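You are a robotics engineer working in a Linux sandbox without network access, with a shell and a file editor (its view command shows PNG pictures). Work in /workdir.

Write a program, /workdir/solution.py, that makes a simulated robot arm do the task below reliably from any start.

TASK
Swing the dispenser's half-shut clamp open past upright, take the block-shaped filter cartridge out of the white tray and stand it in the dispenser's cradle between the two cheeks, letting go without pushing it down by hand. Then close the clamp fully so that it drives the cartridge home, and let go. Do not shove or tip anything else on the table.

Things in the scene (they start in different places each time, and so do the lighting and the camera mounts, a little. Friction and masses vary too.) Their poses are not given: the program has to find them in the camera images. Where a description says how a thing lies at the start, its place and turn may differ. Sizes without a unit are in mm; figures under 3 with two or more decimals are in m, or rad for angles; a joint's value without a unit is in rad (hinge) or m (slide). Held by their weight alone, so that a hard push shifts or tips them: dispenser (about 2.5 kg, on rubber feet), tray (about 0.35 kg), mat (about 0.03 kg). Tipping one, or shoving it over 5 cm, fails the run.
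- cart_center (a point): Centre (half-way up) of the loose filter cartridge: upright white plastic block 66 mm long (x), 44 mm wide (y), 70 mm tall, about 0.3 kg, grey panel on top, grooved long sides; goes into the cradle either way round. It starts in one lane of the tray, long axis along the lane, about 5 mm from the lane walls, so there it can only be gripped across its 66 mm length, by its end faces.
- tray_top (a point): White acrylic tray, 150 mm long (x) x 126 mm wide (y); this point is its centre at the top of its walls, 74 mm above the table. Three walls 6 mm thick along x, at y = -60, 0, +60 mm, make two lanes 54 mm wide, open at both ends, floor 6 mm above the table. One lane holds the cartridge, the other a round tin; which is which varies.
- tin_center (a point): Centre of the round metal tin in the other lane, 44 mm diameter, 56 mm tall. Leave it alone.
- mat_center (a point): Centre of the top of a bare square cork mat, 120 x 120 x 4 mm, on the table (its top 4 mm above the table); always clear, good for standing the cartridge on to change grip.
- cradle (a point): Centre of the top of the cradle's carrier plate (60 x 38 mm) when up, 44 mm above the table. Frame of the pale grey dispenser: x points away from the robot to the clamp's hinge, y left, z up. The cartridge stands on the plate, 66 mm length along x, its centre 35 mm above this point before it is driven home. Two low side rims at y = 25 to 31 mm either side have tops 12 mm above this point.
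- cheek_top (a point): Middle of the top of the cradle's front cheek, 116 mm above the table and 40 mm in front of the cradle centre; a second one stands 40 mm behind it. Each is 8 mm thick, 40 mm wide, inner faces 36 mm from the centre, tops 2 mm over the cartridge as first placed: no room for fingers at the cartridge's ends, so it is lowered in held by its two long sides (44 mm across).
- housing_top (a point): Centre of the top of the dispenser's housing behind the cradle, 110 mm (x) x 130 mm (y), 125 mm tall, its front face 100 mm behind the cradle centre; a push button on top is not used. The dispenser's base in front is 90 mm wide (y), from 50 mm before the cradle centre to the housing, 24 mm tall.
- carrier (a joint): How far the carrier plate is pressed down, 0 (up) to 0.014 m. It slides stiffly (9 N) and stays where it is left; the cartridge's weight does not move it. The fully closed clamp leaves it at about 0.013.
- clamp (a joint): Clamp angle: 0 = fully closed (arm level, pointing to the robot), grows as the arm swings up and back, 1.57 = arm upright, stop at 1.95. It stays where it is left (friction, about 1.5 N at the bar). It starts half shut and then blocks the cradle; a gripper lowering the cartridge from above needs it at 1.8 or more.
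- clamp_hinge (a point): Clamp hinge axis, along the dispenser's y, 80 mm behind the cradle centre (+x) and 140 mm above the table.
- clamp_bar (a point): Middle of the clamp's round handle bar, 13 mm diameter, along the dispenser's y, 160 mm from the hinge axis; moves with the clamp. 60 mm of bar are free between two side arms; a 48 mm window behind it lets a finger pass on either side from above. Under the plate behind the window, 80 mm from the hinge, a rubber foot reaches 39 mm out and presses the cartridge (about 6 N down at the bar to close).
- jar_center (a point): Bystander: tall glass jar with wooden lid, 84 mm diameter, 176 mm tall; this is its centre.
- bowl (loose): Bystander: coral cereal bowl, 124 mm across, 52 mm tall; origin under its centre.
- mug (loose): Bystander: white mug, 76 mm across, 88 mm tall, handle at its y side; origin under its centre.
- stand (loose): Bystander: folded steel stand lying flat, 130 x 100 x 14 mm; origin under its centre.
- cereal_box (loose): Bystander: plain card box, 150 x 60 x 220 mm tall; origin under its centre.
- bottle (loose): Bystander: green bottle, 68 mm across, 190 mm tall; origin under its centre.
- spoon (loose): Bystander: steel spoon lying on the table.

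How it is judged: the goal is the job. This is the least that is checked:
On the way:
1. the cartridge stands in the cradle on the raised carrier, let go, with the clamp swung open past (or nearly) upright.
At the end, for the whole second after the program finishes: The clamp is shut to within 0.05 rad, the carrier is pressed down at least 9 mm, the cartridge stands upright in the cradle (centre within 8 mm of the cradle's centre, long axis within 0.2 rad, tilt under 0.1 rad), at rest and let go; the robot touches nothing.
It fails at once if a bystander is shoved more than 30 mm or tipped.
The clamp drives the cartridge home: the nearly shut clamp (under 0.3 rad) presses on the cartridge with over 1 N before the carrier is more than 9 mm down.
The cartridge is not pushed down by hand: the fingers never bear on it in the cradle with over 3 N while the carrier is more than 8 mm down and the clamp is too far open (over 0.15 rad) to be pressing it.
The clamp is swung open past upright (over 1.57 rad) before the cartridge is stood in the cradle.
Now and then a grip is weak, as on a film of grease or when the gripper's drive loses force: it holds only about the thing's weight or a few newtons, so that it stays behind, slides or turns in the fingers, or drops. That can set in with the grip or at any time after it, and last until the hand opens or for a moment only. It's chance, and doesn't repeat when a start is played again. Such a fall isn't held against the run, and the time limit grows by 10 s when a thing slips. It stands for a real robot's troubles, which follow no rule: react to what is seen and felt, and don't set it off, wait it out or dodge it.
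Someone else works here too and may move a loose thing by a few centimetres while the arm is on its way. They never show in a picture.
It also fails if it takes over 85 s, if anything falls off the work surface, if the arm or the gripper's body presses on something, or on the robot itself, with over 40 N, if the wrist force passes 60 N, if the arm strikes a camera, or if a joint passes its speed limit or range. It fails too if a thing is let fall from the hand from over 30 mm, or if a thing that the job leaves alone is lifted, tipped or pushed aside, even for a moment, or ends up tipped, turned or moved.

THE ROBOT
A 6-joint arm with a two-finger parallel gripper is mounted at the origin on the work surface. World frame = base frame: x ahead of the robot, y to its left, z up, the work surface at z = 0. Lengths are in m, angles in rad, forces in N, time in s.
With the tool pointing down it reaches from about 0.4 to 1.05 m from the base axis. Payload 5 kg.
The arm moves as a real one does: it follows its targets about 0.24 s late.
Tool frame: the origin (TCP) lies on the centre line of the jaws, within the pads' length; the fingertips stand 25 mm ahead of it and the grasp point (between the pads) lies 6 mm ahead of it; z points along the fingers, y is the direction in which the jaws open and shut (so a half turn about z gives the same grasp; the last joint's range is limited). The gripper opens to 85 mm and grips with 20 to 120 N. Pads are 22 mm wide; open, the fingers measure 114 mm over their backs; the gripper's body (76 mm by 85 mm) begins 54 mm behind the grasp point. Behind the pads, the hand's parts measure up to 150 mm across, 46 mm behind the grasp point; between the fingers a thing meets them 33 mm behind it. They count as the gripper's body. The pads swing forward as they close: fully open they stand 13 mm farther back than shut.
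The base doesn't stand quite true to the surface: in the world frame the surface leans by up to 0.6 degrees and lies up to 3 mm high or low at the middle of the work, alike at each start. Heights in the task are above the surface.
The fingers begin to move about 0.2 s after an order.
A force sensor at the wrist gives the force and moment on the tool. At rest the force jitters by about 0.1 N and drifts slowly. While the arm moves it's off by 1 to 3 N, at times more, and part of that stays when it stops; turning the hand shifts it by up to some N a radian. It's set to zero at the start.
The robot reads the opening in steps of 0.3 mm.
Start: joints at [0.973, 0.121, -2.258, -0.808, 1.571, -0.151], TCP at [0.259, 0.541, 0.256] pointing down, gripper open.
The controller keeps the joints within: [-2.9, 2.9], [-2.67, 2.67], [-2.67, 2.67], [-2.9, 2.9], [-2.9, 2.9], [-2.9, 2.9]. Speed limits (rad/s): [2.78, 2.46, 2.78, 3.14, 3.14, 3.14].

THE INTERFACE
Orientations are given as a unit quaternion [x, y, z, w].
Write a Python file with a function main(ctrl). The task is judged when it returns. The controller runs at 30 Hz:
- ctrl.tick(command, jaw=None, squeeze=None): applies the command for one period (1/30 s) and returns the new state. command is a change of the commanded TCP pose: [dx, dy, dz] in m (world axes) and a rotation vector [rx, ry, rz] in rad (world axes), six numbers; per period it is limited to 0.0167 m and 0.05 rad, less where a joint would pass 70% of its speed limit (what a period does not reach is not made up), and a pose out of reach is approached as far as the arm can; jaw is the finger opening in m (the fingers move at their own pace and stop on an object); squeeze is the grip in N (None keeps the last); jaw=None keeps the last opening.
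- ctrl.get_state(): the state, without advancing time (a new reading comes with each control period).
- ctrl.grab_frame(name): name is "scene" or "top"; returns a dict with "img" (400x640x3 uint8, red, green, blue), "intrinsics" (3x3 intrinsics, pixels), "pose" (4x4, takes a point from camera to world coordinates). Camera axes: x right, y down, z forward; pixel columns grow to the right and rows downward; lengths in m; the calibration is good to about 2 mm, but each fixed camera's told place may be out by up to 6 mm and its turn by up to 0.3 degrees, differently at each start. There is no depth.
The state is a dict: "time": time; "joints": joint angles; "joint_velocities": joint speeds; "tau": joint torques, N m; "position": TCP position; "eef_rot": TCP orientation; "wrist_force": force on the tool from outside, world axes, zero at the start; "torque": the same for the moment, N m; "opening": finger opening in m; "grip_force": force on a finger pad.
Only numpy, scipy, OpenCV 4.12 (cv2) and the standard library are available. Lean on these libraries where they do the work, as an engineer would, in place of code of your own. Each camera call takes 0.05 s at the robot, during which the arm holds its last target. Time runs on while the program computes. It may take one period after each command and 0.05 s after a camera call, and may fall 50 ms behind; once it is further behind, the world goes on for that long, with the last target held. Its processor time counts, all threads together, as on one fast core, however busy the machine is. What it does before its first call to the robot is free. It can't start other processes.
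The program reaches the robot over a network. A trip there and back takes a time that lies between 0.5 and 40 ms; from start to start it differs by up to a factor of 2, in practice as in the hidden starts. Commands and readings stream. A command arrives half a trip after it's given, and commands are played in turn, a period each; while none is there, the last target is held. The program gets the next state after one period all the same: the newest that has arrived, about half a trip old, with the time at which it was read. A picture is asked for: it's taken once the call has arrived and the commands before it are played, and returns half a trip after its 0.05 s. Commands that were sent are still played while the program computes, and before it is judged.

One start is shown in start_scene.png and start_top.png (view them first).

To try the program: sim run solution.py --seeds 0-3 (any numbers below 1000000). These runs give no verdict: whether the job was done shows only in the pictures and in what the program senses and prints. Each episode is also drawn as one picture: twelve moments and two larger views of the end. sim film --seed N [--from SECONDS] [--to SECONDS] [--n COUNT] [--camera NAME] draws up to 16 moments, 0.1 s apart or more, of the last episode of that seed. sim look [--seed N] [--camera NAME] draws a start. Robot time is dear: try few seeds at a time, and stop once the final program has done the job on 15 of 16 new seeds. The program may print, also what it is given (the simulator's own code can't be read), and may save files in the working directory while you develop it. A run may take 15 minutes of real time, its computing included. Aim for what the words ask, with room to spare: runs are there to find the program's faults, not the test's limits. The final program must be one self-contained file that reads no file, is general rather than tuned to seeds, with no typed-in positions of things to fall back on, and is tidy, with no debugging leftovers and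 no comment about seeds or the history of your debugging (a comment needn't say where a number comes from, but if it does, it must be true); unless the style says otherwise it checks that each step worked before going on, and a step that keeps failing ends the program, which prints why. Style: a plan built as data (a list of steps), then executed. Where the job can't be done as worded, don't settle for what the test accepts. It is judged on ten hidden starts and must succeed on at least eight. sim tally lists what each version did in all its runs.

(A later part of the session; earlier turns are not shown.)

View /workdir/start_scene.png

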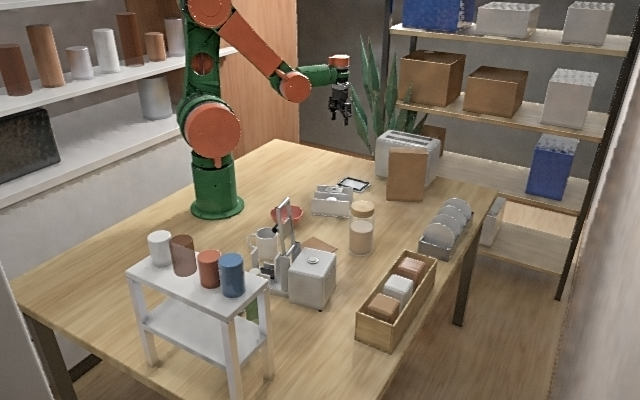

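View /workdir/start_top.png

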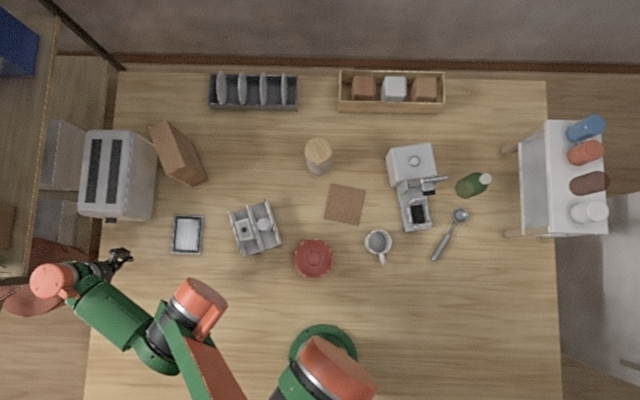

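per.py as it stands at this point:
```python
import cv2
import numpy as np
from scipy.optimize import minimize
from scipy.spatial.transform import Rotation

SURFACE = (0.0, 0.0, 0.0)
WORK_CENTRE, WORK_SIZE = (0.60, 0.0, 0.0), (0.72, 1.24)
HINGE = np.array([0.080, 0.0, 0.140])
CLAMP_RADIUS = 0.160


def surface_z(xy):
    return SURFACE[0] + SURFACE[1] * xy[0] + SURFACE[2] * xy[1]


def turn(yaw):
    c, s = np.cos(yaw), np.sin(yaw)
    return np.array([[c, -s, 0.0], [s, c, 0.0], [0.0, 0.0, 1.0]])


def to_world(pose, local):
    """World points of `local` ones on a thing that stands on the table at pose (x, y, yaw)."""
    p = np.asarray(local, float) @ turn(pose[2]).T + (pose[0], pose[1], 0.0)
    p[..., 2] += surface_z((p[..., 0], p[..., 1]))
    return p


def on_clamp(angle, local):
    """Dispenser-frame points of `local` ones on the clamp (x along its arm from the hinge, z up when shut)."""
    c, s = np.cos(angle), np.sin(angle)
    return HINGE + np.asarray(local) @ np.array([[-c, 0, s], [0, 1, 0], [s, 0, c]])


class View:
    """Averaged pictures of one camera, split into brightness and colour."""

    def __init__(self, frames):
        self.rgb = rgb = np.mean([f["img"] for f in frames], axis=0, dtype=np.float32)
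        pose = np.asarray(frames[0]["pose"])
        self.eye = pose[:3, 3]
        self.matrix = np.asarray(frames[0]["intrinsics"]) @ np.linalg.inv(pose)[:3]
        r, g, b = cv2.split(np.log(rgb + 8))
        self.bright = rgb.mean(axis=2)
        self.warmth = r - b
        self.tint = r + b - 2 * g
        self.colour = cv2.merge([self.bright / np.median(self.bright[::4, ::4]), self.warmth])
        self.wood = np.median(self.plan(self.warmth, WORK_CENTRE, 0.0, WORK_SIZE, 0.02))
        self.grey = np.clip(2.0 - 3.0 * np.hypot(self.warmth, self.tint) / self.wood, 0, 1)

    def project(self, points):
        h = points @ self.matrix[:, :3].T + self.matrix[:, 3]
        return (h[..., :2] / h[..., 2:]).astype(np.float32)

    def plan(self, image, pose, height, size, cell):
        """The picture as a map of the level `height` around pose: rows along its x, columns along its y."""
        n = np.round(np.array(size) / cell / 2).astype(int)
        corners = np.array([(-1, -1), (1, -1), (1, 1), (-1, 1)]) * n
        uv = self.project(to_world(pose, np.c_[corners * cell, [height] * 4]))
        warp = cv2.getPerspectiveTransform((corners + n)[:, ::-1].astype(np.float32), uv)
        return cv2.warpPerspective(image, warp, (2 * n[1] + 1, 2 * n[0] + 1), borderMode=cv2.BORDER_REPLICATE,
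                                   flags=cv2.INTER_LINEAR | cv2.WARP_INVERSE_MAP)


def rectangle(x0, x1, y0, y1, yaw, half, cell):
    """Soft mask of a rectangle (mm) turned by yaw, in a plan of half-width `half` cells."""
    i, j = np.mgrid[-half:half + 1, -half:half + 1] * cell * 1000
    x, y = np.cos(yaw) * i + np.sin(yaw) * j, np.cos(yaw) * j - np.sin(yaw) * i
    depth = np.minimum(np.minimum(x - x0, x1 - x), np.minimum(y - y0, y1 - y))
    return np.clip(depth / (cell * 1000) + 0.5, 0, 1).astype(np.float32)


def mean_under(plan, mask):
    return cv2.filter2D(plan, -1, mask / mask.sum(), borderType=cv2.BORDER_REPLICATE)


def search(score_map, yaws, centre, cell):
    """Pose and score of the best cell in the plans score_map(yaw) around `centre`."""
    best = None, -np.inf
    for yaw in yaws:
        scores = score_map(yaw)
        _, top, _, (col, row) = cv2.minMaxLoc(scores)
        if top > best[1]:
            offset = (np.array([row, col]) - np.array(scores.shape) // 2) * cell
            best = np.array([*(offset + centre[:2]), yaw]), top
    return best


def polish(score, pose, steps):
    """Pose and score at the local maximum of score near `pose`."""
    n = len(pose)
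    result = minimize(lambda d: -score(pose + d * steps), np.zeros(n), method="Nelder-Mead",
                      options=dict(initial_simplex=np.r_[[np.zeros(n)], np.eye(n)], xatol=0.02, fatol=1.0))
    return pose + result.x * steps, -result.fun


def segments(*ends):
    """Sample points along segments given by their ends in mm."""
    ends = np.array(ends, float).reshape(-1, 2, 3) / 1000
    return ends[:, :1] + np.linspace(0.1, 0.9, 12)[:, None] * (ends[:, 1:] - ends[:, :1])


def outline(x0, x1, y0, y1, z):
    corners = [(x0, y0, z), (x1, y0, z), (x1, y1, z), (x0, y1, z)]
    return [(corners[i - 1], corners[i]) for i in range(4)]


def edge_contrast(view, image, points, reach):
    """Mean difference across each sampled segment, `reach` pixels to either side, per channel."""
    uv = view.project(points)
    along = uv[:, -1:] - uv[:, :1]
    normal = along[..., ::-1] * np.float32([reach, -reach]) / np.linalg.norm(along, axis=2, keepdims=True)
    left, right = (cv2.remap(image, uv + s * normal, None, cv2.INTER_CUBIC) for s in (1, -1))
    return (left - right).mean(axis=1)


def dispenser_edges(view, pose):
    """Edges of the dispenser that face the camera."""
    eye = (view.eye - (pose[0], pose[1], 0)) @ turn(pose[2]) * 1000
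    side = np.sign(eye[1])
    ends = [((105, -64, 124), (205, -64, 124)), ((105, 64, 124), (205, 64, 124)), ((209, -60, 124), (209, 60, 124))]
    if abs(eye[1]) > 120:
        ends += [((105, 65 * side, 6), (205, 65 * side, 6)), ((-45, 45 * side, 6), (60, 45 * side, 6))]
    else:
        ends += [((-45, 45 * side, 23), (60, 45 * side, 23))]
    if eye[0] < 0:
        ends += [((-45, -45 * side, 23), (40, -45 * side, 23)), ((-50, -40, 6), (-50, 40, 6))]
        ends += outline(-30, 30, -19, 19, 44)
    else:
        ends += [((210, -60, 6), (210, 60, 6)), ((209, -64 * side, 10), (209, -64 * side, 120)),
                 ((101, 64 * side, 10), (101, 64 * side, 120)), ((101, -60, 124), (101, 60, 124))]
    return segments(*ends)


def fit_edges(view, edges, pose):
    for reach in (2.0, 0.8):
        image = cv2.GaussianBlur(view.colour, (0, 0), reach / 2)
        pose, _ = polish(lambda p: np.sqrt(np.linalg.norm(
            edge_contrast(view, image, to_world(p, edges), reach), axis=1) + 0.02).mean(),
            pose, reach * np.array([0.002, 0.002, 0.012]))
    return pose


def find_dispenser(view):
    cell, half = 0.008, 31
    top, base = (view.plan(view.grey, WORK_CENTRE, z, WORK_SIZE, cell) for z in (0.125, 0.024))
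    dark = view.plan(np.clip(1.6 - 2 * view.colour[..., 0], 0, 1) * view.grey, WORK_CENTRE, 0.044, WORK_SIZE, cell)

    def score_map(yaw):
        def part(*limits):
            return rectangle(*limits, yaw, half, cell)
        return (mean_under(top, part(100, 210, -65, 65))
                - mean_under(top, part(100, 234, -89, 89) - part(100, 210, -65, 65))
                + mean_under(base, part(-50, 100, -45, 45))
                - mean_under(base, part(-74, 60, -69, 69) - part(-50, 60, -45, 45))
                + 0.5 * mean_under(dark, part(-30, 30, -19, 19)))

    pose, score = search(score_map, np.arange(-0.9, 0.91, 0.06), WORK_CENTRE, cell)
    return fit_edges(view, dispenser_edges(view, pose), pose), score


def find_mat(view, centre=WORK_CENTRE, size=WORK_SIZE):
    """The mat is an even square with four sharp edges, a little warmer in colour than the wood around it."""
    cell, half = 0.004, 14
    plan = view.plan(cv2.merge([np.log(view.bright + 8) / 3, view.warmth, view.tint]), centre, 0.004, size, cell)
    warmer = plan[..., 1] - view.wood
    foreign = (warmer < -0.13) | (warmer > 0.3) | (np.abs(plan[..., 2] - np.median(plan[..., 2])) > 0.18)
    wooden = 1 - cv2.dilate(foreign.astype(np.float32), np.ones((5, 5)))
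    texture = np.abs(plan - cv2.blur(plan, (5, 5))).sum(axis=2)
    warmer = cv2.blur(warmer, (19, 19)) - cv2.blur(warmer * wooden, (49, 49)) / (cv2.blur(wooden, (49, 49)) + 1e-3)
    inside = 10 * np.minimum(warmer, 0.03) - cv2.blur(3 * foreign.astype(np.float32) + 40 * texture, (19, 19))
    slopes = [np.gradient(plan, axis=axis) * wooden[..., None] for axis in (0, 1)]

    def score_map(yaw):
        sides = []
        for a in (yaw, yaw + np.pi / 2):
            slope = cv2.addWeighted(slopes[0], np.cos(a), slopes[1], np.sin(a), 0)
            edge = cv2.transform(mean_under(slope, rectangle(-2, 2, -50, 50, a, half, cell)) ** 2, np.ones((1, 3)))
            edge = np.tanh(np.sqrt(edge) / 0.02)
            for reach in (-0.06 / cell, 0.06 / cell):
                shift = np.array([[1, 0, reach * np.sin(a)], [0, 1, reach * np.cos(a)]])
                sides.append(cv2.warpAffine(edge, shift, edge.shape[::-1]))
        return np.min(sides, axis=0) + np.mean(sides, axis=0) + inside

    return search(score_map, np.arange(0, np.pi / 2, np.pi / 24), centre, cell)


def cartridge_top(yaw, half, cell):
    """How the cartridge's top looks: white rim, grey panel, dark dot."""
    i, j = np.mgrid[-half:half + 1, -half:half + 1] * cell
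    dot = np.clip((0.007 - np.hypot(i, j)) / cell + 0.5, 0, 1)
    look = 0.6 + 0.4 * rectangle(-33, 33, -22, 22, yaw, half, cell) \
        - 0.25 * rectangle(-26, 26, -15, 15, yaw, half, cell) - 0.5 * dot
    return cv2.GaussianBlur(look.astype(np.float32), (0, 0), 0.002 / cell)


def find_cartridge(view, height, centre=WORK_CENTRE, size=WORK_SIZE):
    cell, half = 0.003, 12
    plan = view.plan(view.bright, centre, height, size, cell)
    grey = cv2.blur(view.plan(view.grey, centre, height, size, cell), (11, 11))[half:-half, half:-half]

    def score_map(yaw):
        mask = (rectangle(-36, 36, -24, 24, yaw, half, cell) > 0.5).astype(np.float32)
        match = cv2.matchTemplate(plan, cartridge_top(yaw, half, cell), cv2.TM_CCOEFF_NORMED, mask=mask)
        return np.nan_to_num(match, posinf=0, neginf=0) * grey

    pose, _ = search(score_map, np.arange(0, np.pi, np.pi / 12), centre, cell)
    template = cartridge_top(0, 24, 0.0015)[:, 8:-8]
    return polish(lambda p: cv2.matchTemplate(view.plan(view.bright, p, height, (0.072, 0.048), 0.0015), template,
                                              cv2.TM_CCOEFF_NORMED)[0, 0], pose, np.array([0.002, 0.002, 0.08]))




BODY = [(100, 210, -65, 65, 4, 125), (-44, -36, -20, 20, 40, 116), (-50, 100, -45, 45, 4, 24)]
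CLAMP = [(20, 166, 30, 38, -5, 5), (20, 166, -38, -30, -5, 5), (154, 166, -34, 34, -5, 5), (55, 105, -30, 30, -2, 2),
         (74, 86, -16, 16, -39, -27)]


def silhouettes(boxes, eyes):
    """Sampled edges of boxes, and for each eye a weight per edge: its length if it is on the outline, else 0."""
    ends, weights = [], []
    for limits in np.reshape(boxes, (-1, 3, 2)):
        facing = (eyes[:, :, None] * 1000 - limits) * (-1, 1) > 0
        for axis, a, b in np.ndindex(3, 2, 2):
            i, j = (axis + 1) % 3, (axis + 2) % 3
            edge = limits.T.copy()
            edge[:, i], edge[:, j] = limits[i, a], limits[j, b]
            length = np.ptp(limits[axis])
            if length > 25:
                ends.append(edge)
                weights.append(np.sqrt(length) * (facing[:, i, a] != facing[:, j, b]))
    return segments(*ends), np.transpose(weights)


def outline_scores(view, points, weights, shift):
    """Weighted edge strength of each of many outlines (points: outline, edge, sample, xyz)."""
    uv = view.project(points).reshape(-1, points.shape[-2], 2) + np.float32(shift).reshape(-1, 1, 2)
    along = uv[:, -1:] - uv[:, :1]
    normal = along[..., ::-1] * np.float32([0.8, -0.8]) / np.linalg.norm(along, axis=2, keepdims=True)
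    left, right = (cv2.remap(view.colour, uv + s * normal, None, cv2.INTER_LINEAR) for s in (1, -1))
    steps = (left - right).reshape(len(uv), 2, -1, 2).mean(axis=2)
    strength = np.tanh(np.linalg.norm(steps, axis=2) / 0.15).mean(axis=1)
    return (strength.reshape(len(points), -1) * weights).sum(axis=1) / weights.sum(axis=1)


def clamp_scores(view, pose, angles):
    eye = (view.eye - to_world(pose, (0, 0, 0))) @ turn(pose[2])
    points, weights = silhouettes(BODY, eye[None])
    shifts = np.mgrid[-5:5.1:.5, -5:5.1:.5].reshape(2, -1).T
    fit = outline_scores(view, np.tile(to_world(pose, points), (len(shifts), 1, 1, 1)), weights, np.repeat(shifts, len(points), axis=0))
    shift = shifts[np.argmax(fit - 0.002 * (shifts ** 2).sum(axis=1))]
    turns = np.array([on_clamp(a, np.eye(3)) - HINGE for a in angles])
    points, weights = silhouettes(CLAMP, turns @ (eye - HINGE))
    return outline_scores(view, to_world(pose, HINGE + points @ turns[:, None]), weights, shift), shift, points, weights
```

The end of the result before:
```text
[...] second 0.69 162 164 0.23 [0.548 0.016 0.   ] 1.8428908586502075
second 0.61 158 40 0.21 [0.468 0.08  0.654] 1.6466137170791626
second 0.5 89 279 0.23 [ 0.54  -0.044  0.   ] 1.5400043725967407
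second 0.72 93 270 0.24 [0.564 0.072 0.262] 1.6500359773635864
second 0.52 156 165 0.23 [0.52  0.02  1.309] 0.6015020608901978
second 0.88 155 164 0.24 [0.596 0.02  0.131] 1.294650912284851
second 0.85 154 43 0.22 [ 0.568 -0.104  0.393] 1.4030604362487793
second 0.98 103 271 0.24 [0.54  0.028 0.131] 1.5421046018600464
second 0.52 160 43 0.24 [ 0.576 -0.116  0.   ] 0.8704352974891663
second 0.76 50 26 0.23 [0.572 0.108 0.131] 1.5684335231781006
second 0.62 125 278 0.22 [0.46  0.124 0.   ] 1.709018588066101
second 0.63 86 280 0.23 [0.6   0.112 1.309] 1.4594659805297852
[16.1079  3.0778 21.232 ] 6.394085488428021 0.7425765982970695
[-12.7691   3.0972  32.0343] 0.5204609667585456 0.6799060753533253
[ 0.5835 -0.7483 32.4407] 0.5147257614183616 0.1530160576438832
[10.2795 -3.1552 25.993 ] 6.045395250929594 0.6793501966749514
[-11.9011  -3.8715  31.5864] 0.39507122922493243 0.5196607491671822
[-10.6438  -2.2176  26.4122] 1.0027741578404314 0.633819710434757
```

```bash
cd /workdir; cat > solution.py <<'E'
"""Open the dispenser's clamp, move the cartridge from the tray to the cradle, and clamp it home.

The job is the list PLAN at the end of this file. Things are found by fitting their shapes to the top
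camera's picture, and that camera's pose is corrected by watching the arm's own wrist cap. The arm is
stiff, so the clamp is pushed with shut fingers rather than gripped, and hard stops are met at a creep.

A thing's pose is (x, y, yaw) on the table. A hand pose is (x, y, z, yaw, lean_x, lean_y): the TCP, the
heading of the tool's x axis, and a rotation vector that leans the tool away from straight down.
Shapes are given in mm, everything else in m, rad, N and s.
"""
from collections import Counter, deque, namedtuple

import cv2
import numpy as np
from scipy.optimize import least_squares, minimize
from scipy.spatial.transform import Rotation

# The robot; links, wrist cap and table plane (height, slope along x, slope along y) were measured on it.
RATE = 30
SHOULDER_HEIGHT, UPPER_ARM, FOREARM, WRIST_LINK, SIDE_OFFSET, TOOL = 0.3491, 0.4156, 0.4133, 0.2575, 0.0903, 0.2065
CAP_HEIGHT, CAP_RADIUS = 0.286, 0.032
SURFACE = (0.0, 0.0, 0.0)
MIN_FOLD = 0.197  # shoulder to wrist joint with the elbow just short of its limit
JOINT_SPEEDS = 0.5 * np.array([2.78, 2.46, 2.78, 3.14])
FINGERTIP, FINGER_HALF_WIDTH, JAW_OPEN, SQUEEZE = 0.025, 0.011, 0.085, 20.0

# The things.
WORK_CENTRE, WORK_SIZE = (0.60, 0.0, 0.0), (0.72, 1.24)
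CARTRIDGE_LENGTH, CARTRIDGE_WIDTH, CARTRIDGE_HEIGHT = 0.066, 0.044, 0.070
TRAY_FLOOR, MAT_TOP, CARRIER_TOP, CHEEK_TOP = 0.006, 0.004, 0.044, 0.116
HINGE, CLAMP_RADIUS, BAR_RADIUS = np.array([0.080, 0.0, 0.140]), 0.160, 0.0065
BODY_BOXES = [(100, 210, -65, 65, 4, 125), (-44, -36, -20, 20, 40, 116), (-50, 100, -45, 45, 4, 24)]
CLAMP_BOXES = [(20, 160, 33, 37, -4, 4), (20, 160, -37, -33, -4, 4), (156, 164, -34, 34, -3, 3),
               (59, 107, -30, 30, 3, 5), (74, 86, -16, 16, -39, -29)]

# The way the job is done.
GRIP_HEIGHT = 0.054  # TCP above the cartridge's bottom
OVER_BYSTANDERS, OVER_CLAMP = 0.27, 0.37  # TCP heights for travel
CLAMP_OPEN, CLAMP_HANDOVER = 1.885, 1.0
MAX_SLIDE = 0.036  # farthest the cartridge can slide down in the fingers without falling
TRIES = 3


class Fault(Exception):
    """A step went wrong."""


# ---------------------------------------------------------------- geometry

def turn(yaw):
    c, s = np.cos(yaw), np.sin(yaw)
    return np.array([[c, -s, 0.0], [s, c, 0.0], [0.0, 0.0, 1.0]])


def to_world(pose, local):
    """World points of points on a thing that stands on the table."""
    points = np.asarray(local, float) @ turn(pose[2]).T + (pose[0], pose[1], 0.0)
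    points[..., 2] += SURFACE[0] + points[..., :2] @ SURFACE[1:]
    return points


def to_local(pose, points):
    return (np.asarray(points) - to_world(pose, (0, 0, 0))) @ turn(pose[2])


def clamp_axes(angle):
    """Rows: along the clamp's arm, along its bar, and the way it opens; in the dispenser's frame."""
    c, s = np.cos(angle), np.sin(angle)
    return np.array([[-c, 0.0, s], [0.0, 1.0, 0.0], [s, 0.0, c]])


def half_turns(angle):
    """The angle, less whole half turns."""
    return (angle + np.pi / 2) % np.pi - np.pi / 2


def orientation(hands):
    lean = np.concatenate([hands[..., 4:], np.zeros_like(hands[..., :1])], axis=-1)
    return Rotation.from_rotvec(lean) * Rotation.from_rotvec(hands[..., 3:4] * (0, 0, 1)) * Rotation([1, 0, 0, 0])


def posture(hands):
    """Joints 1 to 4 for each hand pose, and the distance from the shoulder to the wrist joint."""
    up = orientation(hands).apply((0, 0, -1))
    x, y, z = (hands[:, :3] + TOOL * up).T
    heading = np.arctan2(y, x) - np.arcsin(SIDE_OFFSET / np.hypot(x, y))
    c, s = np.cos(heading), np.sin(heading)
    link = np.pi / 2 + np.arctan2(c * up[:, 0] + s * up[:, 1], up[:, 2])
    out, rise = c * x + s * y - WRIST_LINK * np.sin(link), z - WRIST_LINK * np.cos(link) - SHOULDER_HEIGHT
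    fold = np.hypot(out, rise)
    elbow = np.arccos(np.clip((fold ** 2 - UPPER_ARM ** 2 - FOREARM ** 2) / (2 * UPPER_ARM * FOREARM), -1, 1))
    shoulder = np.arctan2(out, rise) - np.arctan2(FOREARM * np.sin(elbow), UPPER_ARM + FOREARM * np.cos(elbow))
    return np.c_[heading, shoulder, -elbow, link - shoulder - elbow], fold


def within_reach(hands):
    """The hand poses, with those too near the base leaned outward just enough to be reached."""
    hands = np.array(hands, float)
    for _ in range(40):
        joints, fold = posture(hands)
        lack = np.maximum(MIN_FOLD - fold, 0)
        if lack.max() < 1e-4:
            break
        hands[:, 4:] += 4 * lack[:, None] * np.c_[-np.sin(joints[:, 0]), np.cos(joints[:, 0])]
    return hands


def sweep(start, end):
    """Closely spaced hand poses from start to end, going around the base."""
    ends = np.array([start, end], float)
    ends[:, :2] = np.c_[np.hypot(ends[:, 0], ends[:, 1]), np.arctan2(ends[:, 1], ends[:, 0])]
    hands = np.linspace(*ends, 2 + int(np.abs(ends[1] - ends[0]).max() / 0.01))
    hands[:, :2] = hands[:, :1] * np.c_[np.cos(hands[:, 1]), np.sin(hands[:, 1])]
    return hands


def arm_hides(hand, eye, points):
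    """Whether the arm at this hand pose is in the way from the eye to any of the points."""
    heading, shoulder, elbow, _ = posture(np.array([hand]))[0][0]

    def along(angle):
        return np.array([np.sin(angle), 0, np.cos(angle)]) @ turn(heading).T

    left = turn(heading)[:, 1]
    knee = SIDE_OFFSET * left + (0, 0, SHOULDER_HEIGHT) + UPPER_ARM * along(shoulder)
    wrist = knee + FOREARM * along(shoulder - elbow)
    limbs = [(hand[:3], hand[:3] + (0, 0, CAP_HEIGHT), 0.055), (hand[:3] + (0, 0, TOOL), wrist, 0.05),
             (wrist, wrist - 0.09 * left, 0.075), (wrist - 0.05 * left, knee - 0.05 * left, 0.05),
             (knee + 0.06 * left, knee - 0.02 * left, 0.125)]
    rays = (points - eye) / np.linalg.norm(points - eye, axis=1, keepdims=True)
    return any(np.linalg.norm(np.cross(np.linspace(a, b, 10)[:, None] - eye, rays), axis=2).min() < radius
               for a, b, radius in limbs)


# ---------------------------------------------------------------- vision

class View:
    """Averaged pictures of one camera, split into brightness and colour."""

    def __init__(self, frames, correction=np.zeros(6)):
        self.frame = frames[0]
        self.aim(correction)
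        self.rgb = np.mean([frame["img"] for frame in frames], axis=0, dtype=np.float32)
        r, g, b = cv2.split(np.log(self.rgb + 8))
        self.bright = cv2.transform(self.rgb, np.full((1, 3), 1 / 3))
        self.warmth, self.tint = r - b, r + b - 2 * g
        self.colour = cv2.merge([self.bright / np.median(self.bright[::4, ::4]), self.warmth])
        self.wood = np.median(self.plan(self.warmth, WORK_CENTRE, 0.0, WORK_SIZE, 0.02))
        self.grey = np.clip(2.0 - 3.0 * np.hypot(self.warmth, self.tint) / self.wood, 0, 1)

    def aim(self, correction):
        """Take the camera to be shifted and turned from its told pose by `correction`."""
        pose = np.array(self.frame["pose"])
        pose[:3, 3] += correction[:3]
        pose[:3, :3] = Rotation.from_rotvec(correction[3:]).as_matrix() @ pose[:3, :3]
        self.eye = pose[:3, 3]
        self.matrix = np.asarray(self.frame["intrinsics"]) @ np.linalg.inv(pose)[:3]

    def project(self, points):
        h = points @ self.matrix[:, :3].T + self.matrix[:, 3]
        return h[..., :2] / h[..., 2:]

    def plan(self, image, pose, height, size, cell):
        """The image as a map of the level `height` around a pose: rows along its x, columns along its y."""
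        n = np.round(np.array(size) / cell / 2).astype(int)
        corners = np.array([(-1, -1), (1, -1), (1, 1), (-1, 1)]) * n
        pixels = self.project(to_world(pose, np.c_[corners * cell, [height] * 4]))
        warp = cv2.getPerspectiveTransform(np.float32(corners + n)[:, ::-1].copy(), np.float32(pixels))
        return cv2.warpPerspective(image, warp, (2 * n[1] + 1, 2 * n[0] + 1), borderMode=cv2.BORDER_REPLICATE,
                                   flags=cv2.INTER_LINEAR | cv2.WARP_INVERSE_MAP)


def rectangle(x0, x1, y0, y1, yaw, half, cell):
    """Soft mask of a turned rectangle, in a plan that reaches `half` cells from its centre."""
    i, j = np.mgrid[-half:half + 1, -half:half + 1] * cell * 1000
    x, y = np.cos(yaw) * i + np.sin(yaw) * j, np.cos(yaw) * j - np.sin(yaw) * i
    depth = np.minimum(np.minimum(x - x0, x1 - x), np.minimum(y - y0, y1 - y))
    return np.float32(np.clip(depth / (cell * 1000) + 0.5, 0, 1))


def mean_under(plan, mask):
    return cv2.filter2D(plan, -1, mask / mask.sum(), borderType=cv2.BORDER_REPLICATE)


def search(score_map, yaws, centre, cell):
    """Pose and score of the best cell in the plans score_map(yaw) around `centre`."""
    best = None, -np.inf
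    for yaw in yaws:
        scores = score_map(yaw)
        _, top, _, (column, row) = cv2.minMaxLoc(scores)
        if top > best[1]:
            offset = (np.array([row, column]) - np.array(scores.shape) // 2) * cell
            best = np.array([*(offset + centre[:2]), yaw]), top
    return best


def polish(score, pose, steps):
    """Pose and score at the maximum of score(pose) near the given pose."""
    result = minimize(lambda d: -score(pose + d * steps), np.zeros(3), method="Nelder-Mead",
                      options={"initial_simplex": np.eye(4, 3, -1), "xatol": 0.03, "fatol": 1.0})
    return pose + result.x * steps, -result.fun


def segments(ends):
    """Points along each of the segments between pairs of ends."""
    ends = np.array(ends) / 1000
    return ends[:, :1] + np.linspace(0.1, 0.9, 12)[:, None] * (ends[:, 1:] - ends[:, :1])


def steps_across(image, pixels, reach):
    """Change of the image across each point of each segment."""
    along = pixels[:, -1:] - pixels[:, :1]
    normal = along[..., ::-1] * (reach, -reach) / np.linalg.norm(along, axis=2, keepdims=True)
    left, right = (cv2.remap(image, np.float32(pixels + side * normal), None, cv2.INTER_CUBIC) for side in (1, -1))
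    return left - right


def fit_dispenser(view, pose):
    """Refine the dispenser's pose on the edges of its housing, base and carrier that show from above."""
    eye = to_local(pose, view.eye)
    side = np.sign(eye[1])
    ends = [((105, -64, 124), (205, -64, 124)), ((105, 64, 124), (205, 64, 124)), ((209, -60, 124), (209, 60, 124)),
            ((-45, -45 * side, 23), (40, -45 * side, 23)), ((-50, -40, 6), (-50, 40, 6))]
    ends += [((-30, y, 44), (30, y, 44)) for y in (-19, 19)] + [((x, -19, 44), (x, 19, 44)) for x in (-30, 30)]
    if abs(eye[1]) > 0.12:
        ends += [((105, 65 * side, 6), (205, 65 * side, 6)), ((-45, 45 * side, 6), (60, 45 * side, 6))]
    else:
        ends += [((-45, 45 * side, 23), (60, 45 * side, 23))]
    edges = segments(ends)
    for reach in (2.0, 0.8):
        image = cv2.GaussianBlur(view.colour, (0, 0), reach / 2)

        def score(trial):
            steps = steps_across(image, view.project(to_world(trial, edges)), reach).mean(axis=1)
            return np.sqrt(np.linalg.norm(steps, axis=1) + 0.02).mean()

        pose, _ = polish(score, pose, reach * np.array([0.002, 0.002, 0.012]))
    return pose


def find_dispenser(view):
    """The dispenser is a grey housing and base with wood around them and a black carrier plate."""
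    cell, half = 0.008, 31
    top, base = (view.plan(view.grey, WORK_CENTRE, z, WORK_SIZE, cell) for z in (0.125, 0.024))
    black = np.clip(1.6 - 2 * view.colour[..., 0], 0, 1) * view.grey
    black = view.plan(black, WORK_CENTRE, CARRIER_TOP, WORK_SIZE, cell)

    def score_map(yaw):
        def part(*limits):
            return rectangle(*limits, yaw, half, cell)

        return (mean_under(top, part(100, 210, -65, 65))
                - mean_under(top, part(100, 234, -89, 89) - part(100, 210, -65, 65))
                + mean_under(base, part(-50, 100, -45, 45))
                - mean_under(base, part(-74, 60, -69, 69) - part(-50, 60, -45, 45))
                + 0.5 * mean_under(black, part(-30, 30, -19, 19)))

    pose, score = search(score_map, np.arange(-0.9, 0.91, 0.06), WORK_CENTRE, cell)
    if score < 1.2:
        raise Fault("the dispenser is not to be seen")
    return fit_dispenser(view, pose)


def box_edges(boxes, eyes):
    """Edges of boxes, and for each eye their weights: zero unless the edge is on its box's outline."""
    ends, weights = [], []
    for limits in np.reshape(boxes, (-1, 3, 2)):
        facing = (eyes[:, :, None] * 1000 - limits) * (-1, 1) > 0
        for axis, a, b in np.ndindex(3, 2, 2):
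            i, j = (axis + 1) % 3, (axis + 2) % 3
            edge = limits.T.copy()
            edge[:, i], edge[:, j] = limits[i, a], limits[j, b]
            length = np.ptp(limits[axis])
            if length > 25:
                ends.append(edge)
                weights.append(np.sqrt(length) * (facing[:, i, a] != facing[:, j, b]))
    return segments(ends), np.transpose(weights)


def outline_scores(view, pixels, weights):
    """Weighted edge strength of each of many outlines (pixels: outline, edge, point, column and row)."""
    steps = steps_across(view.colour, pixels.reshape(-1, *pixels.shape[2:]), 0.8)
    steps = steps.reshape(*pixels.shape[:2], 2, -1, 2).mean(axis=3)
    strength = np.tanh(np.linalg.norm(steps, axis=3) / 0.15).mean(axis=2)
    return (strength * weights).sum(axis=1) / weights.sum(axis=1)


def find_clamp_angle(top, scene, dispenser):
    """The angle at which the clamp's outline best fits both views; the scene view is first lined up on the body."""
    points, weights = box_edges(BODY_BOXES, to_local(dispenser, [scene.eye]))
    shifts = np.mgrid[-5:5.1:0.5, -5:5.1:0.5].reshape(2, -1).T
    fits = outline_scores(scene, scene.project(to_world(dispenser, points)) + shifts[:, None, None], weights)
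    scene_shift = shifts[np.argmax(fits - 0.002 * (shifts ** 2).sum(axis=1))]

    angles = np.arange(-0.1, 2.05, 0.01)
    axes = np.array([clamp_axes(angle) for angle in angles])
    total = 0
    for view, shift in ((top, 0), (scene, scene_shift)):
        points, weights = box_edges(CLAMP_BOXES, axes @ (to_local(dispenser, view.eye) - HINGE))
        pixels = view.project(to_world(dispenser, HINGE + points @ axes[:, None])) + shift
        total = total + outline_scores(view, pixels, weights)
    return angles[np.argmax(cv2.GaussianBlur(total[:, None], (0, 0), 2.0))]


def find_mat(view, centre, size):
    """The mat is an even square with sharp edges, a little warmer in colour than the wood; nearer ones win."""
    cell, half = 0.004, 14
    plan = view.plan(cv2.merge([np.log(view.bright + 8) / 3, view.warmth, view.tint]), centre, MAT_TOP, size, cell)
    warmer = plan[..., 1] - view.wood
    foreign = np.float32((warmer < -0.13) | (warmer > 0.3) | (np.abs(plan[..., 2] - np.median(plan[..., 2])) > 0.18))
    wooden = 1 - cv2.dilate(foreign, np.ones((5, 5)))
    texture = np.abs(plan - cv2.blur(plan, (5, 5))).sum(axis=2)
    warmer = cv2.blur(warmer, (19, 19)) - cv2.blur(warmer * wooden, (49, 49)) / (cv2.blur(wooden, (49, 49)) + 1e-3)
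    distance = cell * np.hypot(*(np.indices(warmer.shape) - np.array(warmer.shape)[:, None, None] // 2))
    inside = 10 * np.minimum(warmer, 0.03) - cv2.blur(3 * foreign + 40 * texture, (19, 19)) - distance
    slopes = [np.gradient(plan, axis=axis) * wooden[..., None] for axis in (0, 1)]

    def score_map(yaw):
        sides = []
        for angle in (yaw, yaw + np.pi / 2):
            slope = cv2.addWeighted(slopes[0], np.cos(angle), slopes[1], np.sin(angle), 0)
            slope = mean_under(slope, rectangle(-2, 2, -50, 50, angle, half, cell))
            edge = np.tanh(np.sqrt(cv2.transform(slope ** 2, np.ones((1, 3)))) / 0.02)
            for reach in (-0.06 / cell, 0.06 / cell):
                shift = np.array([[1, 0, reach * np.sin(angle)], [0, 1, reach * np.cos(angle)]])
                sides.append(cv2.warpAffine(edge, shift, edge.shape[::-1]))
        return np.min(sides, axis=0) + np.mean(sides, axis=0) + inside

    return search(score_map, np.arange(0, np.pi / 2, np.pi / 24), centre, cell)


def cartridge_top(yaw, half, cell):
    """How the cartridge's top looks: white rim, grey panel, dark dot."""
    radius = np.hypot(*np.mgrid[-half:half + 1, -half:half + 1]) * cell
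    look = (0.65 + 0.35 * rectangle(-33, 33, -22, 22, yaw, half, cell)
            - 0.25 * rectangle(-27, 27, -15, 15, yaw, half, cell) - 0.55 * np.clip((0.007 - radius) / cell + 0.5, 0, 1))
    return cv2.GaussianBlur(np.float32(look), (0, 0), 0.002 / cell)


def fit_cartridge(view, pose, floor):
    """Refined pose of a cartridge standing at the height `floor`, and how well its top matches."""
    template = cartridge_top(0, 24, 0.0015)[:, 8:-8]

    def score(trial):
        plan = view.plan(view.bright, trial, floor + CARTRIDGE_HEIGHT, (0.072, 0.048), 0.0015)
        return cv2.matchTemplate(plan, template, cv2.TM_CCOEFF_NORMED)[0, 0]

    return polish(score, pose, np.array([0.002, 0.002, 0.08]))


def find_cartridge(view, floor, centre=WORK_CENTRE, size=WORK_SIZE):
    cell, half = 0.003, 12
    bright, grey = (view.plan(image, centre, floor + CARTRIDGE_HEIGHT, size, cell) for image in (view.bright, view.grey))
    grey = cv2.blur(grey, (11, 11))[half:-half, half:-half]

    def score_map(yaw):
        mask = np.round(rectangle(-36, 36, -24, 24, yaw, half, cell))
        match = cv2.matchTemplate(bright, cartridge_top(yaw, half, cell), cv2.TM_CCOEFF_NORMED, mask=mask)
        return np.nan_to_num(match, posinf=0, neginf=0) * grey

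    pose, _ = search(score_map, np.arange(0, np.pi, np.pi / 12), centre, cell)
    return fit_cartridge(view, pose, floor)


def hemmed_in(view, cartridge):
    """Whether something grey, such as the tray, takes the fingers' room beside the cartridge's long sides."""
    grey = view.plan(view.grey, cartridge, CARTRIDGE_HEIGHT, (0.03, 0.14), 0.002)
    return max(grey[:, :10].mean(), grey[:, -10:].mean()) > 0.5


def find_cap(view, position, axes):
    """Where the centre of the orange wrist cap is, and the pixel at which it shows (None if it doesn't)."""
    centre = position - CAP_HEIGHT * axes[:, 2]
    away = (centre - view.eye) @ axes
    angles = np.arctan2(away[1], away[0]) + np.linspace(-1.5, 1.5, 31)
    spokes = np.c_[np.cos(angles), np.sin(angles)]
    radii = CAP_RADIUS + np.arange(-0.014, 0.014, 0.0002)
    pixels = view.project(centre + (spokes @ axes.T[:2])[:, None] * radii[:, None])
    orange = cv2.GaussianBlur(view.rgb[..., 0] - view.rgb[..., 1], (0, 0), 0.7)
    profiles = cv2.remap(orange, np.float32(pixels), None, cv2.INTER_CUBIC, borderMode=cv2.BORDER_REPLICATE)
    drops = profiles[:, :-14] - profiles[:, 14:]
    rim = spokes * radii[7 + drops.argmax(axis=1), None]
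    fit = least_squares(lambda shift: np.linalg.norm(rim - shift, axis=1) - CAP_RADIUS, np.zeros(2),
                        loss="cauchy", f_scale=0.0006)
    if np.percentile(np.abs(fit.fun), 75) > 0.001:
        return None
    return centre, view.project(centre + axes[:, :2] @ fit.x)


def fit_camera(view, sightings):
    """The correction of the camera's pose that best explains the cap sightings, given its told accuracy."""
    centres, pixels = (np.array(column) for column in zip(*sightings))
    spread = np.repeat([0.003, 0.0025], 3)

    def errors(scaled):
        view.aim(scaled * spread)
        return np.r_[(view.project(centres) - pixels).ravel() / 0.25, scaled]

    return least_squares(errors, np.zeros(6), loss="soft_l1", f_scale=2.0).x * spread


# ---------------------------------------------------------------- motion

class Arm:
    """Smooth moves of the hand, with the commanded pose kept in step with the controller's."""

    def __init__(self, ctrl):
        self.ctrl = ctrl
        self.state = ctrl.get_state()
        self.track = deque([self.position], maxlen=5)
        self.forces = deque([self.state["wrist_force"]], maxlen=18)
        self.jaw = JAW_OPEN
        self.held_width = None
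        self.sent = self.position, Rotation.from_quat(self.state["eef_rot"])
        x_axis = self.sent[1].apply((1, 0, 0))
        self.hand = np.r_[self.position, np.arctan2(x_axis[1], x_axis[0]), 0, 0]

    @property
    def position(self):
        return np.array(self.state["position"])

    def usual_force(self):
        """The wrist force a moment ago."""
        return np.median(list(self.forces)[:12], axis=0)

    def tick(self, hand, reachable=None):
        """Command a hand pose for one period; `reachable` is its leaned form if that is known already."""
        reachable = within_reach([hand])[0] if reachable is None else reachable
        position, rotation = reachable[:3], orientation(reachable)
        command = np.r_[position - self.sent[0], (rotation * self.sent[1].inv()).as_rotvec()]
        self.state = self.ctrl.tick(command, jaw=self.jaw, squeeze=SQUEEZE)
        self.hand, self.sent = np.array(hand), (position, rotation)
        self.track.append(self.position)
        self.forces.append(self.state["wrist_force"])

    def settle(self):
        """Wait until the hand is at rest; it must be free, as its pose is then taken as the commanded one."""
        for period in range(2 * RATE):
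            self.tick(self.hand)
            if period >= 8 and np.ptp(self.track, axis=0).max() < 0.0004:
                break
        self.sent = self.position, Rotation.from_quat(self.state["eef_rot"])

    def trajectory(self, legs):
        """Hand poses, one a period, along legs of (hand pose, speed), averaged over the arm's ringing period."""
        hands, speeds = [self.hand], []
        for goal, speed in legs:
            leg = sweep(hands[-1], goal)[1:]
            hands += list(leg)
            speeds += [speed] * len(leg)
        leaned = within_reach(hands)
        change = np.diff(leaned, axis=0)
        durations = np.max([np.linalg.norm(change[:, :3], axis=1) / speeds, np.linalg.norm(change[:, 3:], axis=1) / 1.2,
                            (np.abs(np.diff(posture(leaned)[0], axis=0)) / JOINT_SPEEDS).max(axis=1)], axis=0)
        times = np.r_[0, np.cumsum(durations + 1e-6)]
        kernel = np.convolve(np.ones(16) / 16, np.ones(4) / 4)
        ticks = np.arange(1 - len(kernel), times[-1] * RATE + len(kernel)) / RATE
        return np.transpose([np.convolve(np.interp(ticks, times, column), kernel, "valid")
                             for column in np.transpose(hands)])[1:]

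    def move(self, legs, force_limit=15.0):
        """Follow the legs; backs off and raises a Fault on a collision, and stops if the cartridge is lost."""
        hands = self.trajectory(legs)
        start_force = self.usual_force()
        for i, reachable in enumerate(within_reach(hands)):
            self.tick(hands[i], reachable)
            if np.linalg.norm(self.state["wrist_force"] - start_force) > force_limit:
                for hand in hands[max(i - 14, 0):i][::-1]:
                    self.tick(hand)
                raise Fault("the hand met an obstacle")
            if self.lost_cartridge():
                speed = hands[i] - hands[max(i - 1, 0)]
                for share in np.linspace(1, 0, 8):
                    self.tick(self.hand + share * speed)
                raise Fault("the cartridge slipped out of the fingers")

    def feel(self, stages, force, baseline=None):
        """Creep through stages of (hand pose, speed) until the force rises; the TCP there, or None."""
        speed = 0.0
        for goal, top_speed in stages:
            while (distance := np.linalg.norm(goal[:3] - self.hand[:3])) > 1e-6:
                speed += np.clip(top_speed - speed, -0.0025, 0.0025)
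                self.tick(self.hand + (goal - self.hand) * min(1.0, speed / RATE / distance))
                if self.lost_cartridge():
                    raise Fault("the cartridge slipped out of the fingers")
                if self.state["wrist_force"][2] - (self.usual_force() if baseline is None else baseline)[2] > force:
                    return self.ease_off()
        return None

    def ease_off(self):
        """Take back what has been commanded beyond the contact, quickly; returns the TCP at the contact."""
        contact = self.position
        for lift in (0.003, 0.003, 0.0003):
            self.tick(np.r_[self.hand[:2], contact[2] + lift, self.hand[3:]])
        return contact

    def lost_cartridge(self):
        return self.held_width is not None and self.state["opening"] < self.held_width - 0.008

    def grip(self, width):
        self.jaw = 0.0
        for _ in range(RATE):
            before = self.state["opening"]
            self.tick(self.hand)
            if self.state["grip_force"] > SQUEEZE / 2 and abs(self.state["opening"] - before) < 1e-4:
                break
        if abs(self.state["opening"] - width) > 0.004:
            raise Fault(f"the jaws shut to {self.state['opening'] * 1000:.0f} mm, not {width * 1000:.0f} mm")
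        self.held_width = width

    def release(self):
        self.held_width = None
        self.jaw = min(self.state["opening"] + 0.022, JAW_OPEN)
        for _ in range(RATE):
            self.tick(self.hand)
            if self.state["opening"] > self.jaw - 0.003:
                break

    def upright(self, point, yaw):
        """The hand pose pointing down at `point`, with the jaws as at `yaw` and the last joint mid-range."""
        heading = np.arctan2(point[1], point[0])
        yaw = self.hand[3] + half_turns(yaw - self.hand[3])
        if abs(yaw - heading) > 2.3:
            yaw = heading + half_turns(yaw - heading)
        return np.r_[point, yaw, 0, 0]


def raised(hand, height):
    return np.r_[hand[:2], hand[2] + height, hand[3:]]


def level(hand, height):
    """The hand pose moved straight up to at least `height`, and no longer leaning."""
    return np.r_[hand[:2], max(hand[2], height), hand[3], 0, 0]


# ---------------------------------------------------------------- the job

class Job:
    """What is known of the scene, and the actions and checks that the plan is made of."""

    def __init__(self, ctrl):
        self.ctrl = ctrl
        self.arm = Arm(ctrl)
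        self.correction, self.sightings = np.zeros(6), []
        self.top = self.scene = None
        self.dispenser = self.clamp = self.mat = self.cartridge = None
        self.floor = TRAY_FLOOR
        self.pressed = False

    # Seeing.

    def picture(self, count=1):
        """A view from the top camera with the arm at rest, whose wrist cap refines that camera's pose."""
        before = self.arm.state
        view = View([self.ctrl.grab_frame("top") for _ in range(count)], self.correction)
        after = self.ctrl.get_state()
        sighting = find_cap(view, np.mean([before["position"], after["position"]], axis=0),
                            Rotation.from_quat(after["eef_rot"]).as_matrix())
        if sighting:
            self.sightings.append(sighting)
            self.correction = fit_camera(view, self.sightings)
            view.aim(self.correction)
        return view

    def observe(self):
        """Find the dispenser, its clamp and the cartridge."""
        self.top, self.scene = self.picture(2), View([self.ctrl.grab_frame("scene")])
        self.dispenser = find_dispenser(self.top)
        self.clamp = find_clamp_angle(self.top, self.scene, self.dispenser)
        if self.pressed:
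            return
        self.floor = CARRIER_TOP
        self.cartridge, match = find_cartridge(self.top, self.floor, (*self.dispenser[:2], 0), (0.1, 0.1))
        if match < 0.7:
            self.cartridge, match = find_cartridge(self.top, MAT_TOP)
            on_mat = self.mat is not None and np.abs(to_local(self.mat, (*self.cartridge[:2], 0))).max() < 0.07
            self.floor = TRAY_FLOOR if hemmed_in(self.top, self.cartridge) else MAT_TOP if on_mat else 0.0
        if match < 0.7:
            raise Fault("no upright cartridge is to be seen")

    def survey(self):
        self.observe()
        between = (*(self.dispenser[:2] + self.cartridge[:2]) / 2, 0)
        self.mat, match = find_mat(self.top, between, WORK_SIZE)
        if match < 0.3:
            self.mat = None
            raise Fault("the mat is not to be seen")

    def look(self):
        """Go to the nearest place where the arm hides neither the dispenser nor the cartridge, and observe."""
        corners = np.array([(x, y, 0.0) for x in (-1, 0, 1) for y in (-1, 0, 1)])
        points = np.r_[to_world(self.dispenser, corners * (0.13, 0.06, 0) + (0.08, 0, 0.1)),
                       to_world(self.cartridge, corners * (0.05, 0.07, 0) + (0, 0, CARTRIDGE_HEIGHT))]
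        places = [np.array([r * np.cos(a), r * np.sin(a), OVER_BYSTANDERS, self.arm.hand[3], 0, 0])
                  for r in (0.45, 0.55) for a in np.arange(-0.8, 1.3, 0.07)]
        places.sort(key=lambda place: np.linalg.norm(place[:2] - self.arm.hand[:2])
                    + np.linalg.norm(place[:2] - self.cartridge[:2]))
        place = next((place for place in places
                      if not self.near_clamp(place) and not arm_hides(place, self.top.eye, points)), places[-1])
        self.travel(self.arm.upright(place[:3], place[3]))
        self.observe()

    def look_again(self):
        """From just above the work, refine the camera and with it the poses found at the last look."""
        view = self.picture()
        self.scene_now = View([self.ctrl.grab_frame("scene")])
        self.top.aim(self.correction)
        self.dispenser = fit_dispenser(self.top, self.dispenser)
        self.cartridge, _ = fit_cartridge(self.top, self.cartridge, self.floor)
        return view

    # Getting about.

    def near_clamp(self, hands):
        x, y, _ = to_local(self.dispenser, hands[..., :3]).T
        return np.any((np.abs(y) < 0.125) & (np.abs(x - 0.06) < 0.2))

    def travel(self, goal, via=None, speed=0.42):
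        """Rise, cross above everything in the way, pass through the pose `via` if given, and stop at the goal."""
        start, end = self.arm.hand, goal if via is None else via
        height = max(OVER_CLAMP if self.near_clamp(sweep(start, end)) else OVER_BYSTANDERS, end[2])
        legs = [(level(start, height), 0.28), (level(end, height), speed), (end, 0.28), (goal, 0.28)]
        self.arm.move(legs)
        self.arm.settle()

    # The clamp.

    def at_bar(self, angle, lean, ahead, depth):
        """The hand pose with its fingertips `ahead` of the bar's axis and `depth` past it, leaning to the hinge."""
        _, _, up = clamp_axes(lean)
        tip = HINGE + CLAMP_RADIUS * clamp_axes(angle)[0] - ahead * clamp_axes(lean)[0] - depth * up
        hand = self.arm.upright(to_world(self.dispenser, tip + FINGERTIP * up), self.dispenser[2])
        hand[4:] = lean * turn(self.dispenser[2])[:2, 1]
        return hand

    def leaning_at_bar(self, angle, ahead, depth):
        """As at_bar, with the least lean that the arm can reach."""
        hands = np.array([self.at_bar(angle, lean, ahead, depth) for lean in np.arange(0, 0.5, 0.02)])
        return hands[np.argmax(posture(hands)[1] >= MIN_FOLD)]

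    def open_clamp(self):
        """Push the bar with the fingers' side; they rise a little faster than it does, so friction helps."""
        arm, touch = self.arm, FINGER_HALF_WIDTH + BAR_RADIUS
        arm.jaw = 0.0
        gap = np.interp(self.clamp, (0.6, 1.2), (0.008, 0.016))
        self.travel(self.leaning_at_bar(self.clamp, -touch - gap, -0.025))
        self.look_again()
        arm.move([(self.leaning_at_bar(self.clamp, -touch - gap, 0.028), 0.12)])
        legs = [(self.leaning_at_bar(angle, -touch, np.interp(angle - self.clamp, (0, 0.5), (0.021, 0.011))),
                 np.interp(angle - self.clamp, (0, 0.3), (0.04, 0.11)))
                for angle in np.linspace(self.clamp, CLAMP_OPEN, 16)]
        arm.move(legs, force_limit=12.0)
        arm.move([(self.leaning_at_bar(CLAMP_OPEN, -touch - 0.012, 0.008), 0.06)])

    def close_clamp(self):
        """Draw the bar forward with the fingers' side, then press it down to its stop with their tips."""
        arm, touch = self.arm, FINGER_HALF_WIDTH + BAR_RADIUS
        arm.jaw = 0.0
        angle = self.clamp
        if angle > CLAMP_HANDOVER:
            behind = self.leaning_at_bar(angle, touch + 0.015, 0.011)
            self.travel(behind)
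            arm.move([(self.leaning_at_bar(a, touch, np.interp(a, (CLAMP_HANDOVER, 1.4), (0.019, 0.011))), 0.11)
                      for a in np.linspace(angle, CLAMP_HANDOVER, 12)], force_limit=12.0)
            angle = CLAMP_HANDOVER
            arm.move([(self.on_bar(angle, 0.025, 0.025), 0.1), (self.on_bar(angle, 0.012), 0.1)])
        else:
            self.travel(self.on_bar(angle, 0.02))
        free_force = arm.usual_force()
        arm.move([(self.on_bar(a), 0.09) for a in np.linspace(angle, min(angle, 0.2), 12)], force_limit=14.0)
        self.pressed = True
        stop = arm.feel([(self.on_bar(a), 0.011 if a > 0.02 else 0.003) for a in np.linspace(0.18, -0.03, 15)],
                        14.0, free_force)
        arm.move([(self.on_bar(0.0, 0.05), 0.15)], force_limit=35.0)
        if stop is None or stop[2] - self.on_bar(0.0)[2] > 0.03 * CLAMP_RADIUS:
            raise Fault("the clamp did not come down on its stop")

    def on_bar(self, angle, gap=0.0, ahead=0.0):
        """The hand pose with its fingertips on the bar, leaning roughly the way the bar is to be pressed."""
        return self.at_bar(angle, 0.3 + 0.3 * angle, ahead, -BAR_RADIUS - gap)

    # The cartridge.

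    def pick(self, width):
        """Grip the cartridge across its length or its width."""
        arm = self.arm
        arm.jaw = min(width + 0.03, JAW_OPEN)

        def grasp():
            yaw = self.cartridge[2] + (np.pi / 2 if width == CARTRIDGE_LENGTH else 0)
            return arm.upright(to_world(self.cartridge, (0, 0, self.floor + GRIP_HEIGHT)), yaw)

        self.travel(raised(grasp(), 0.065))
        self.look_again()
        arm.move([(raised(grasp(), 0.05), 0.06), (grasp(), 0.09)], force_limit=8.0)
        arm.grip(width)

    def set_down(self, hand, speed):
        """Lower the cartridge until it stands, and let go; it stands at `hand` unless it has slid in the fingers."""
        contact = self.arm.feel([(raised(hand, MAX_SLIDE), 0.03), (raised(hand, 0.003), speed),
                                 (raised(hand, -0.007), 0.003)], 2.0)
        if contact is None:
            raise Fault("the cartridge did not touch down")
        if contact[2] - hand[2] > MAX_SLIDE + 0.006:
            raise Fault("the cartridge caught on something on its way down")
        self.arm.release()

    def stand_on_mat(self):
        spot = np.r_[self.mat[:2], self.dispenser[2]]
        hand = self.arm.upright(to_world(spot, (0, 0, MAT_TOP + GRIP_HEIGHT)), spot[2] + np.pi / 2)
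        self.travel(raised(hand, MAX_SLIDE + 0.008), speed=0.35)
        self.cartridge = spot
        self.set_down(hand, 0.015)

    def stand_in_cradle(self):
        """Come in from the side, in front of the open clamp, and lower the cartridge between the cheeks."""
        def at(y, height):
            return self.arm.upright(to_world(self.dispenser, (0, y, height)), self.dispenser[2])

        side = 0.14 * np.sign(to_local(self.dispenser, self.arm.hand[:3])[1])
        self.travel(at(0, OVER_BYSTANDERS), via=at(side, OVER_BYSTANDERS), speed=0.35)
        self.look_again()
        self.arm.move([(at(0, CHEEK_TOP + GRIP_HEIGHT + 0.02), 0.15)])
        self.arm.settle()
        self.cartridge = self.dispenser
        self.set_down(at(0, CARRIER_TOP + GRIP_HEIGHT), 0.012)
        self.arm.move([(at(0, OVER_BYSTANDERS), 0.25), (at(side, OVER_BYSTANDERS), 0.3)])

    def recover(self):
        """After a fault, free the hand and look afresh."""
        if self.arm.held_width and not self.arm.lost_cartridge():
            self.stand_on_mat()
        self.arm.release()
        if self.mat is not None:
            self.look()

    # Checks, on what was last seen.

    def surveyed(self):
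        return self.mat is not None

    def clamp_is_open(self):
        return self.clamp >= 1.8 or self.cartridge_in_cradle()

    def cartridge_is_free(self):
        return self.floor != TRAY_FLOOR

    def cartridge_in_cradle(self):
        offset = self.cartridge - self.dispenser
        return self.floor == CARRIER_TOP and np.hypot(*offset[:2]) < 0.006 and abs(half_turns(offset[2])) < 0.15

    def clamp_is_shut(self):
        return self.pressed and self.clamp < 0.15


Step = namedtuple("Step", "name actions check")

PLAN = [
    Step("find the things", [(Job.survey,)], Job.surveyed),
    Step("swing the clamp open", [(Job.open_clamp,), (Job.look,)], Job.clamp_is_open),
    Step("move the cartridge from the tray to the mat",
         [(Job.pick, CARTRIDGE_LENGTH), (Job.stand_on_mat,), (Job.look,)], Job.cartridge_is_free),
    Step("stand the cartridge in the cradle",
         [(Job.pick, CARTRIDGE_WIDTH), (Job.stand_in_cradle,), (Job.look,)], Job.cartridge_in_cradle),
    Step("close the clamp", [(Job.close_clamp,), (Job.look,)], Job.clamp_is_shut),
]


def main(ctrl):
    """Carry out the first step whose check fails, until all pass or one has used up its tries."""
    job, tries, trouble = Job(ctrl), Counter(), None
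    while step := next((step for step in PLAN if not step.check(job)), None):
        if tries[step.name] == TRIES:
            print(f"Stopped: could not {step.name} in {TRIES} tries: {trouble}.")
            return
        tries[step.name] += 1
        trouble = "its result did not show in the pictures"
        print(f"{job.arm.state['time']:5.1f} s: {step.name}")
        try:
            for action, *arguments in step.actions:
                action(job, *arguments)
        except Fault as fault:
            trouble = str(fault)
            print(f"         {trouble}")
            try:
                job.recover()
            except Fault as second_fault:
                print(f"Stopped: could not {step.name}: {trouble}, and then {second_fault}.")
                return
    print(f"{job.arm.state['time']:5.1f} s: done")
E
cat > rec.py <<'E'

# ---- development recorder
import pickle as _pk, time as _tm, os as _os
class _Rec:
    def __init__(s,c): s.c=c; s.L=[]; s.F=[]; s.E=[]; s.n=f'data/r{int(_tm.time()*1000)}_{_os.getpid()}.pkl'; s.tag=''
    def tick(s,cmd,jaw=None,squeeze=None):
        st=s.c.tick(cmd,jaw=jaw,squeeze=squeeze); s.L.append(dict(st,cmd=np.array(cmd),tag=s.tag))
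        if np.linalg.norm(st['wrist_force'])>35: s.save()
        return st
    def get_state(s): return s.c.get_state()
    def grab_frame(s,n):
        f=s.c.grab_frame(n); s.F.append((n,f,s.c.get_state(),s.tag)); return f
    def save(s): _pk.dump((s.L,s.F,s.E),open(s.n,'wb'))
np.set_printoptions(precision=4,suppress=True,linewidth=200)
_main=main
def _wrap(cls,name,after):
    f=getattr(cls,name)
    def g(self,*a,**k):
        r=f(self,*a,**k); after(self,r,a); return r
    setattr(cls,name,g)
def _obs(j,r,a):
    j.ctrl.E.append((j.arm.state['time'],j.dispenser.copy(),j.clamp,j.cartridge.copy(),j.floor,j.correction.copy()))
    if VERBOSE: print(f"    {j.arm.state['time']:.1f} disp",j.dispenser,'clamp %.2f'%j.clamp,'cart',j.cartridge,j.floor,'n',len(j.sightings),(j.correction*1000).round(1))
_wrap(Job,'observe',_obs); _wrap(Job,'look_again',_obs)
def _feel(arm,r,a): print('    feel',None if r is None else ((r-a[0][-1][0][:3])*1000).round(1),'at %.1f'%arm.state['time'])
_wrap(Arm,'feel',_feel)
VERBOSE=True
def main(ctrl):
    r=_Rec(ctrl); print(r.n)
    try: _main(r)
    finally: r.save()
E
cat > e2.py <<'E'

def main(ctrl):
    j=Job(ctrl); j.survey(); a=j.arm; a.jaw=0
    for xy in ((.47,0.03),(.76,-.12),(.22,-.45),(.72,.27)):
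        h=a.upright((*xy,.034),1.57 if xy[0]==.47 else 0); j.travel(h); j.picture()
        c=a.feel([(raised(h,-.017),.003)],2.0); print(xy,c, a.state['time'])
        a.move([(raised(h,.05),.1)],50)
E
cat solution.py e2.py rec.py > dev.py; sim run dev.py --seeds 0
```

```text
seed 0: stopped at 12.02 s: the arm or the gripper's body pressed on something with over 40 N (arm forearm on clamp_c3) (12.02 s, 0.65 s of it while the program computed)
  peaks (forces smoothed over 0.04 s; joint_speed as a share of its limit): {'wrist_N': 15.66, 'joint_speed': 0.51}
  printed:
    data/r1799223217086_8450.pkl
        0.0 disp [ 0.4219 -0.2153 -0.2417] clamp 1.34 cart [0.461  0.255  0.0085] 0.006 n 0 [0. 0. 0. 0. 0. 0.]
        feel [0.1 0.1 8.4] at 7.8
    (0.47, 0.03) [0.4701 0.0301 0.0254] 7.8333
seed 0 drawn, picture: /workdir/pics/film_19_0.png
1 run
```

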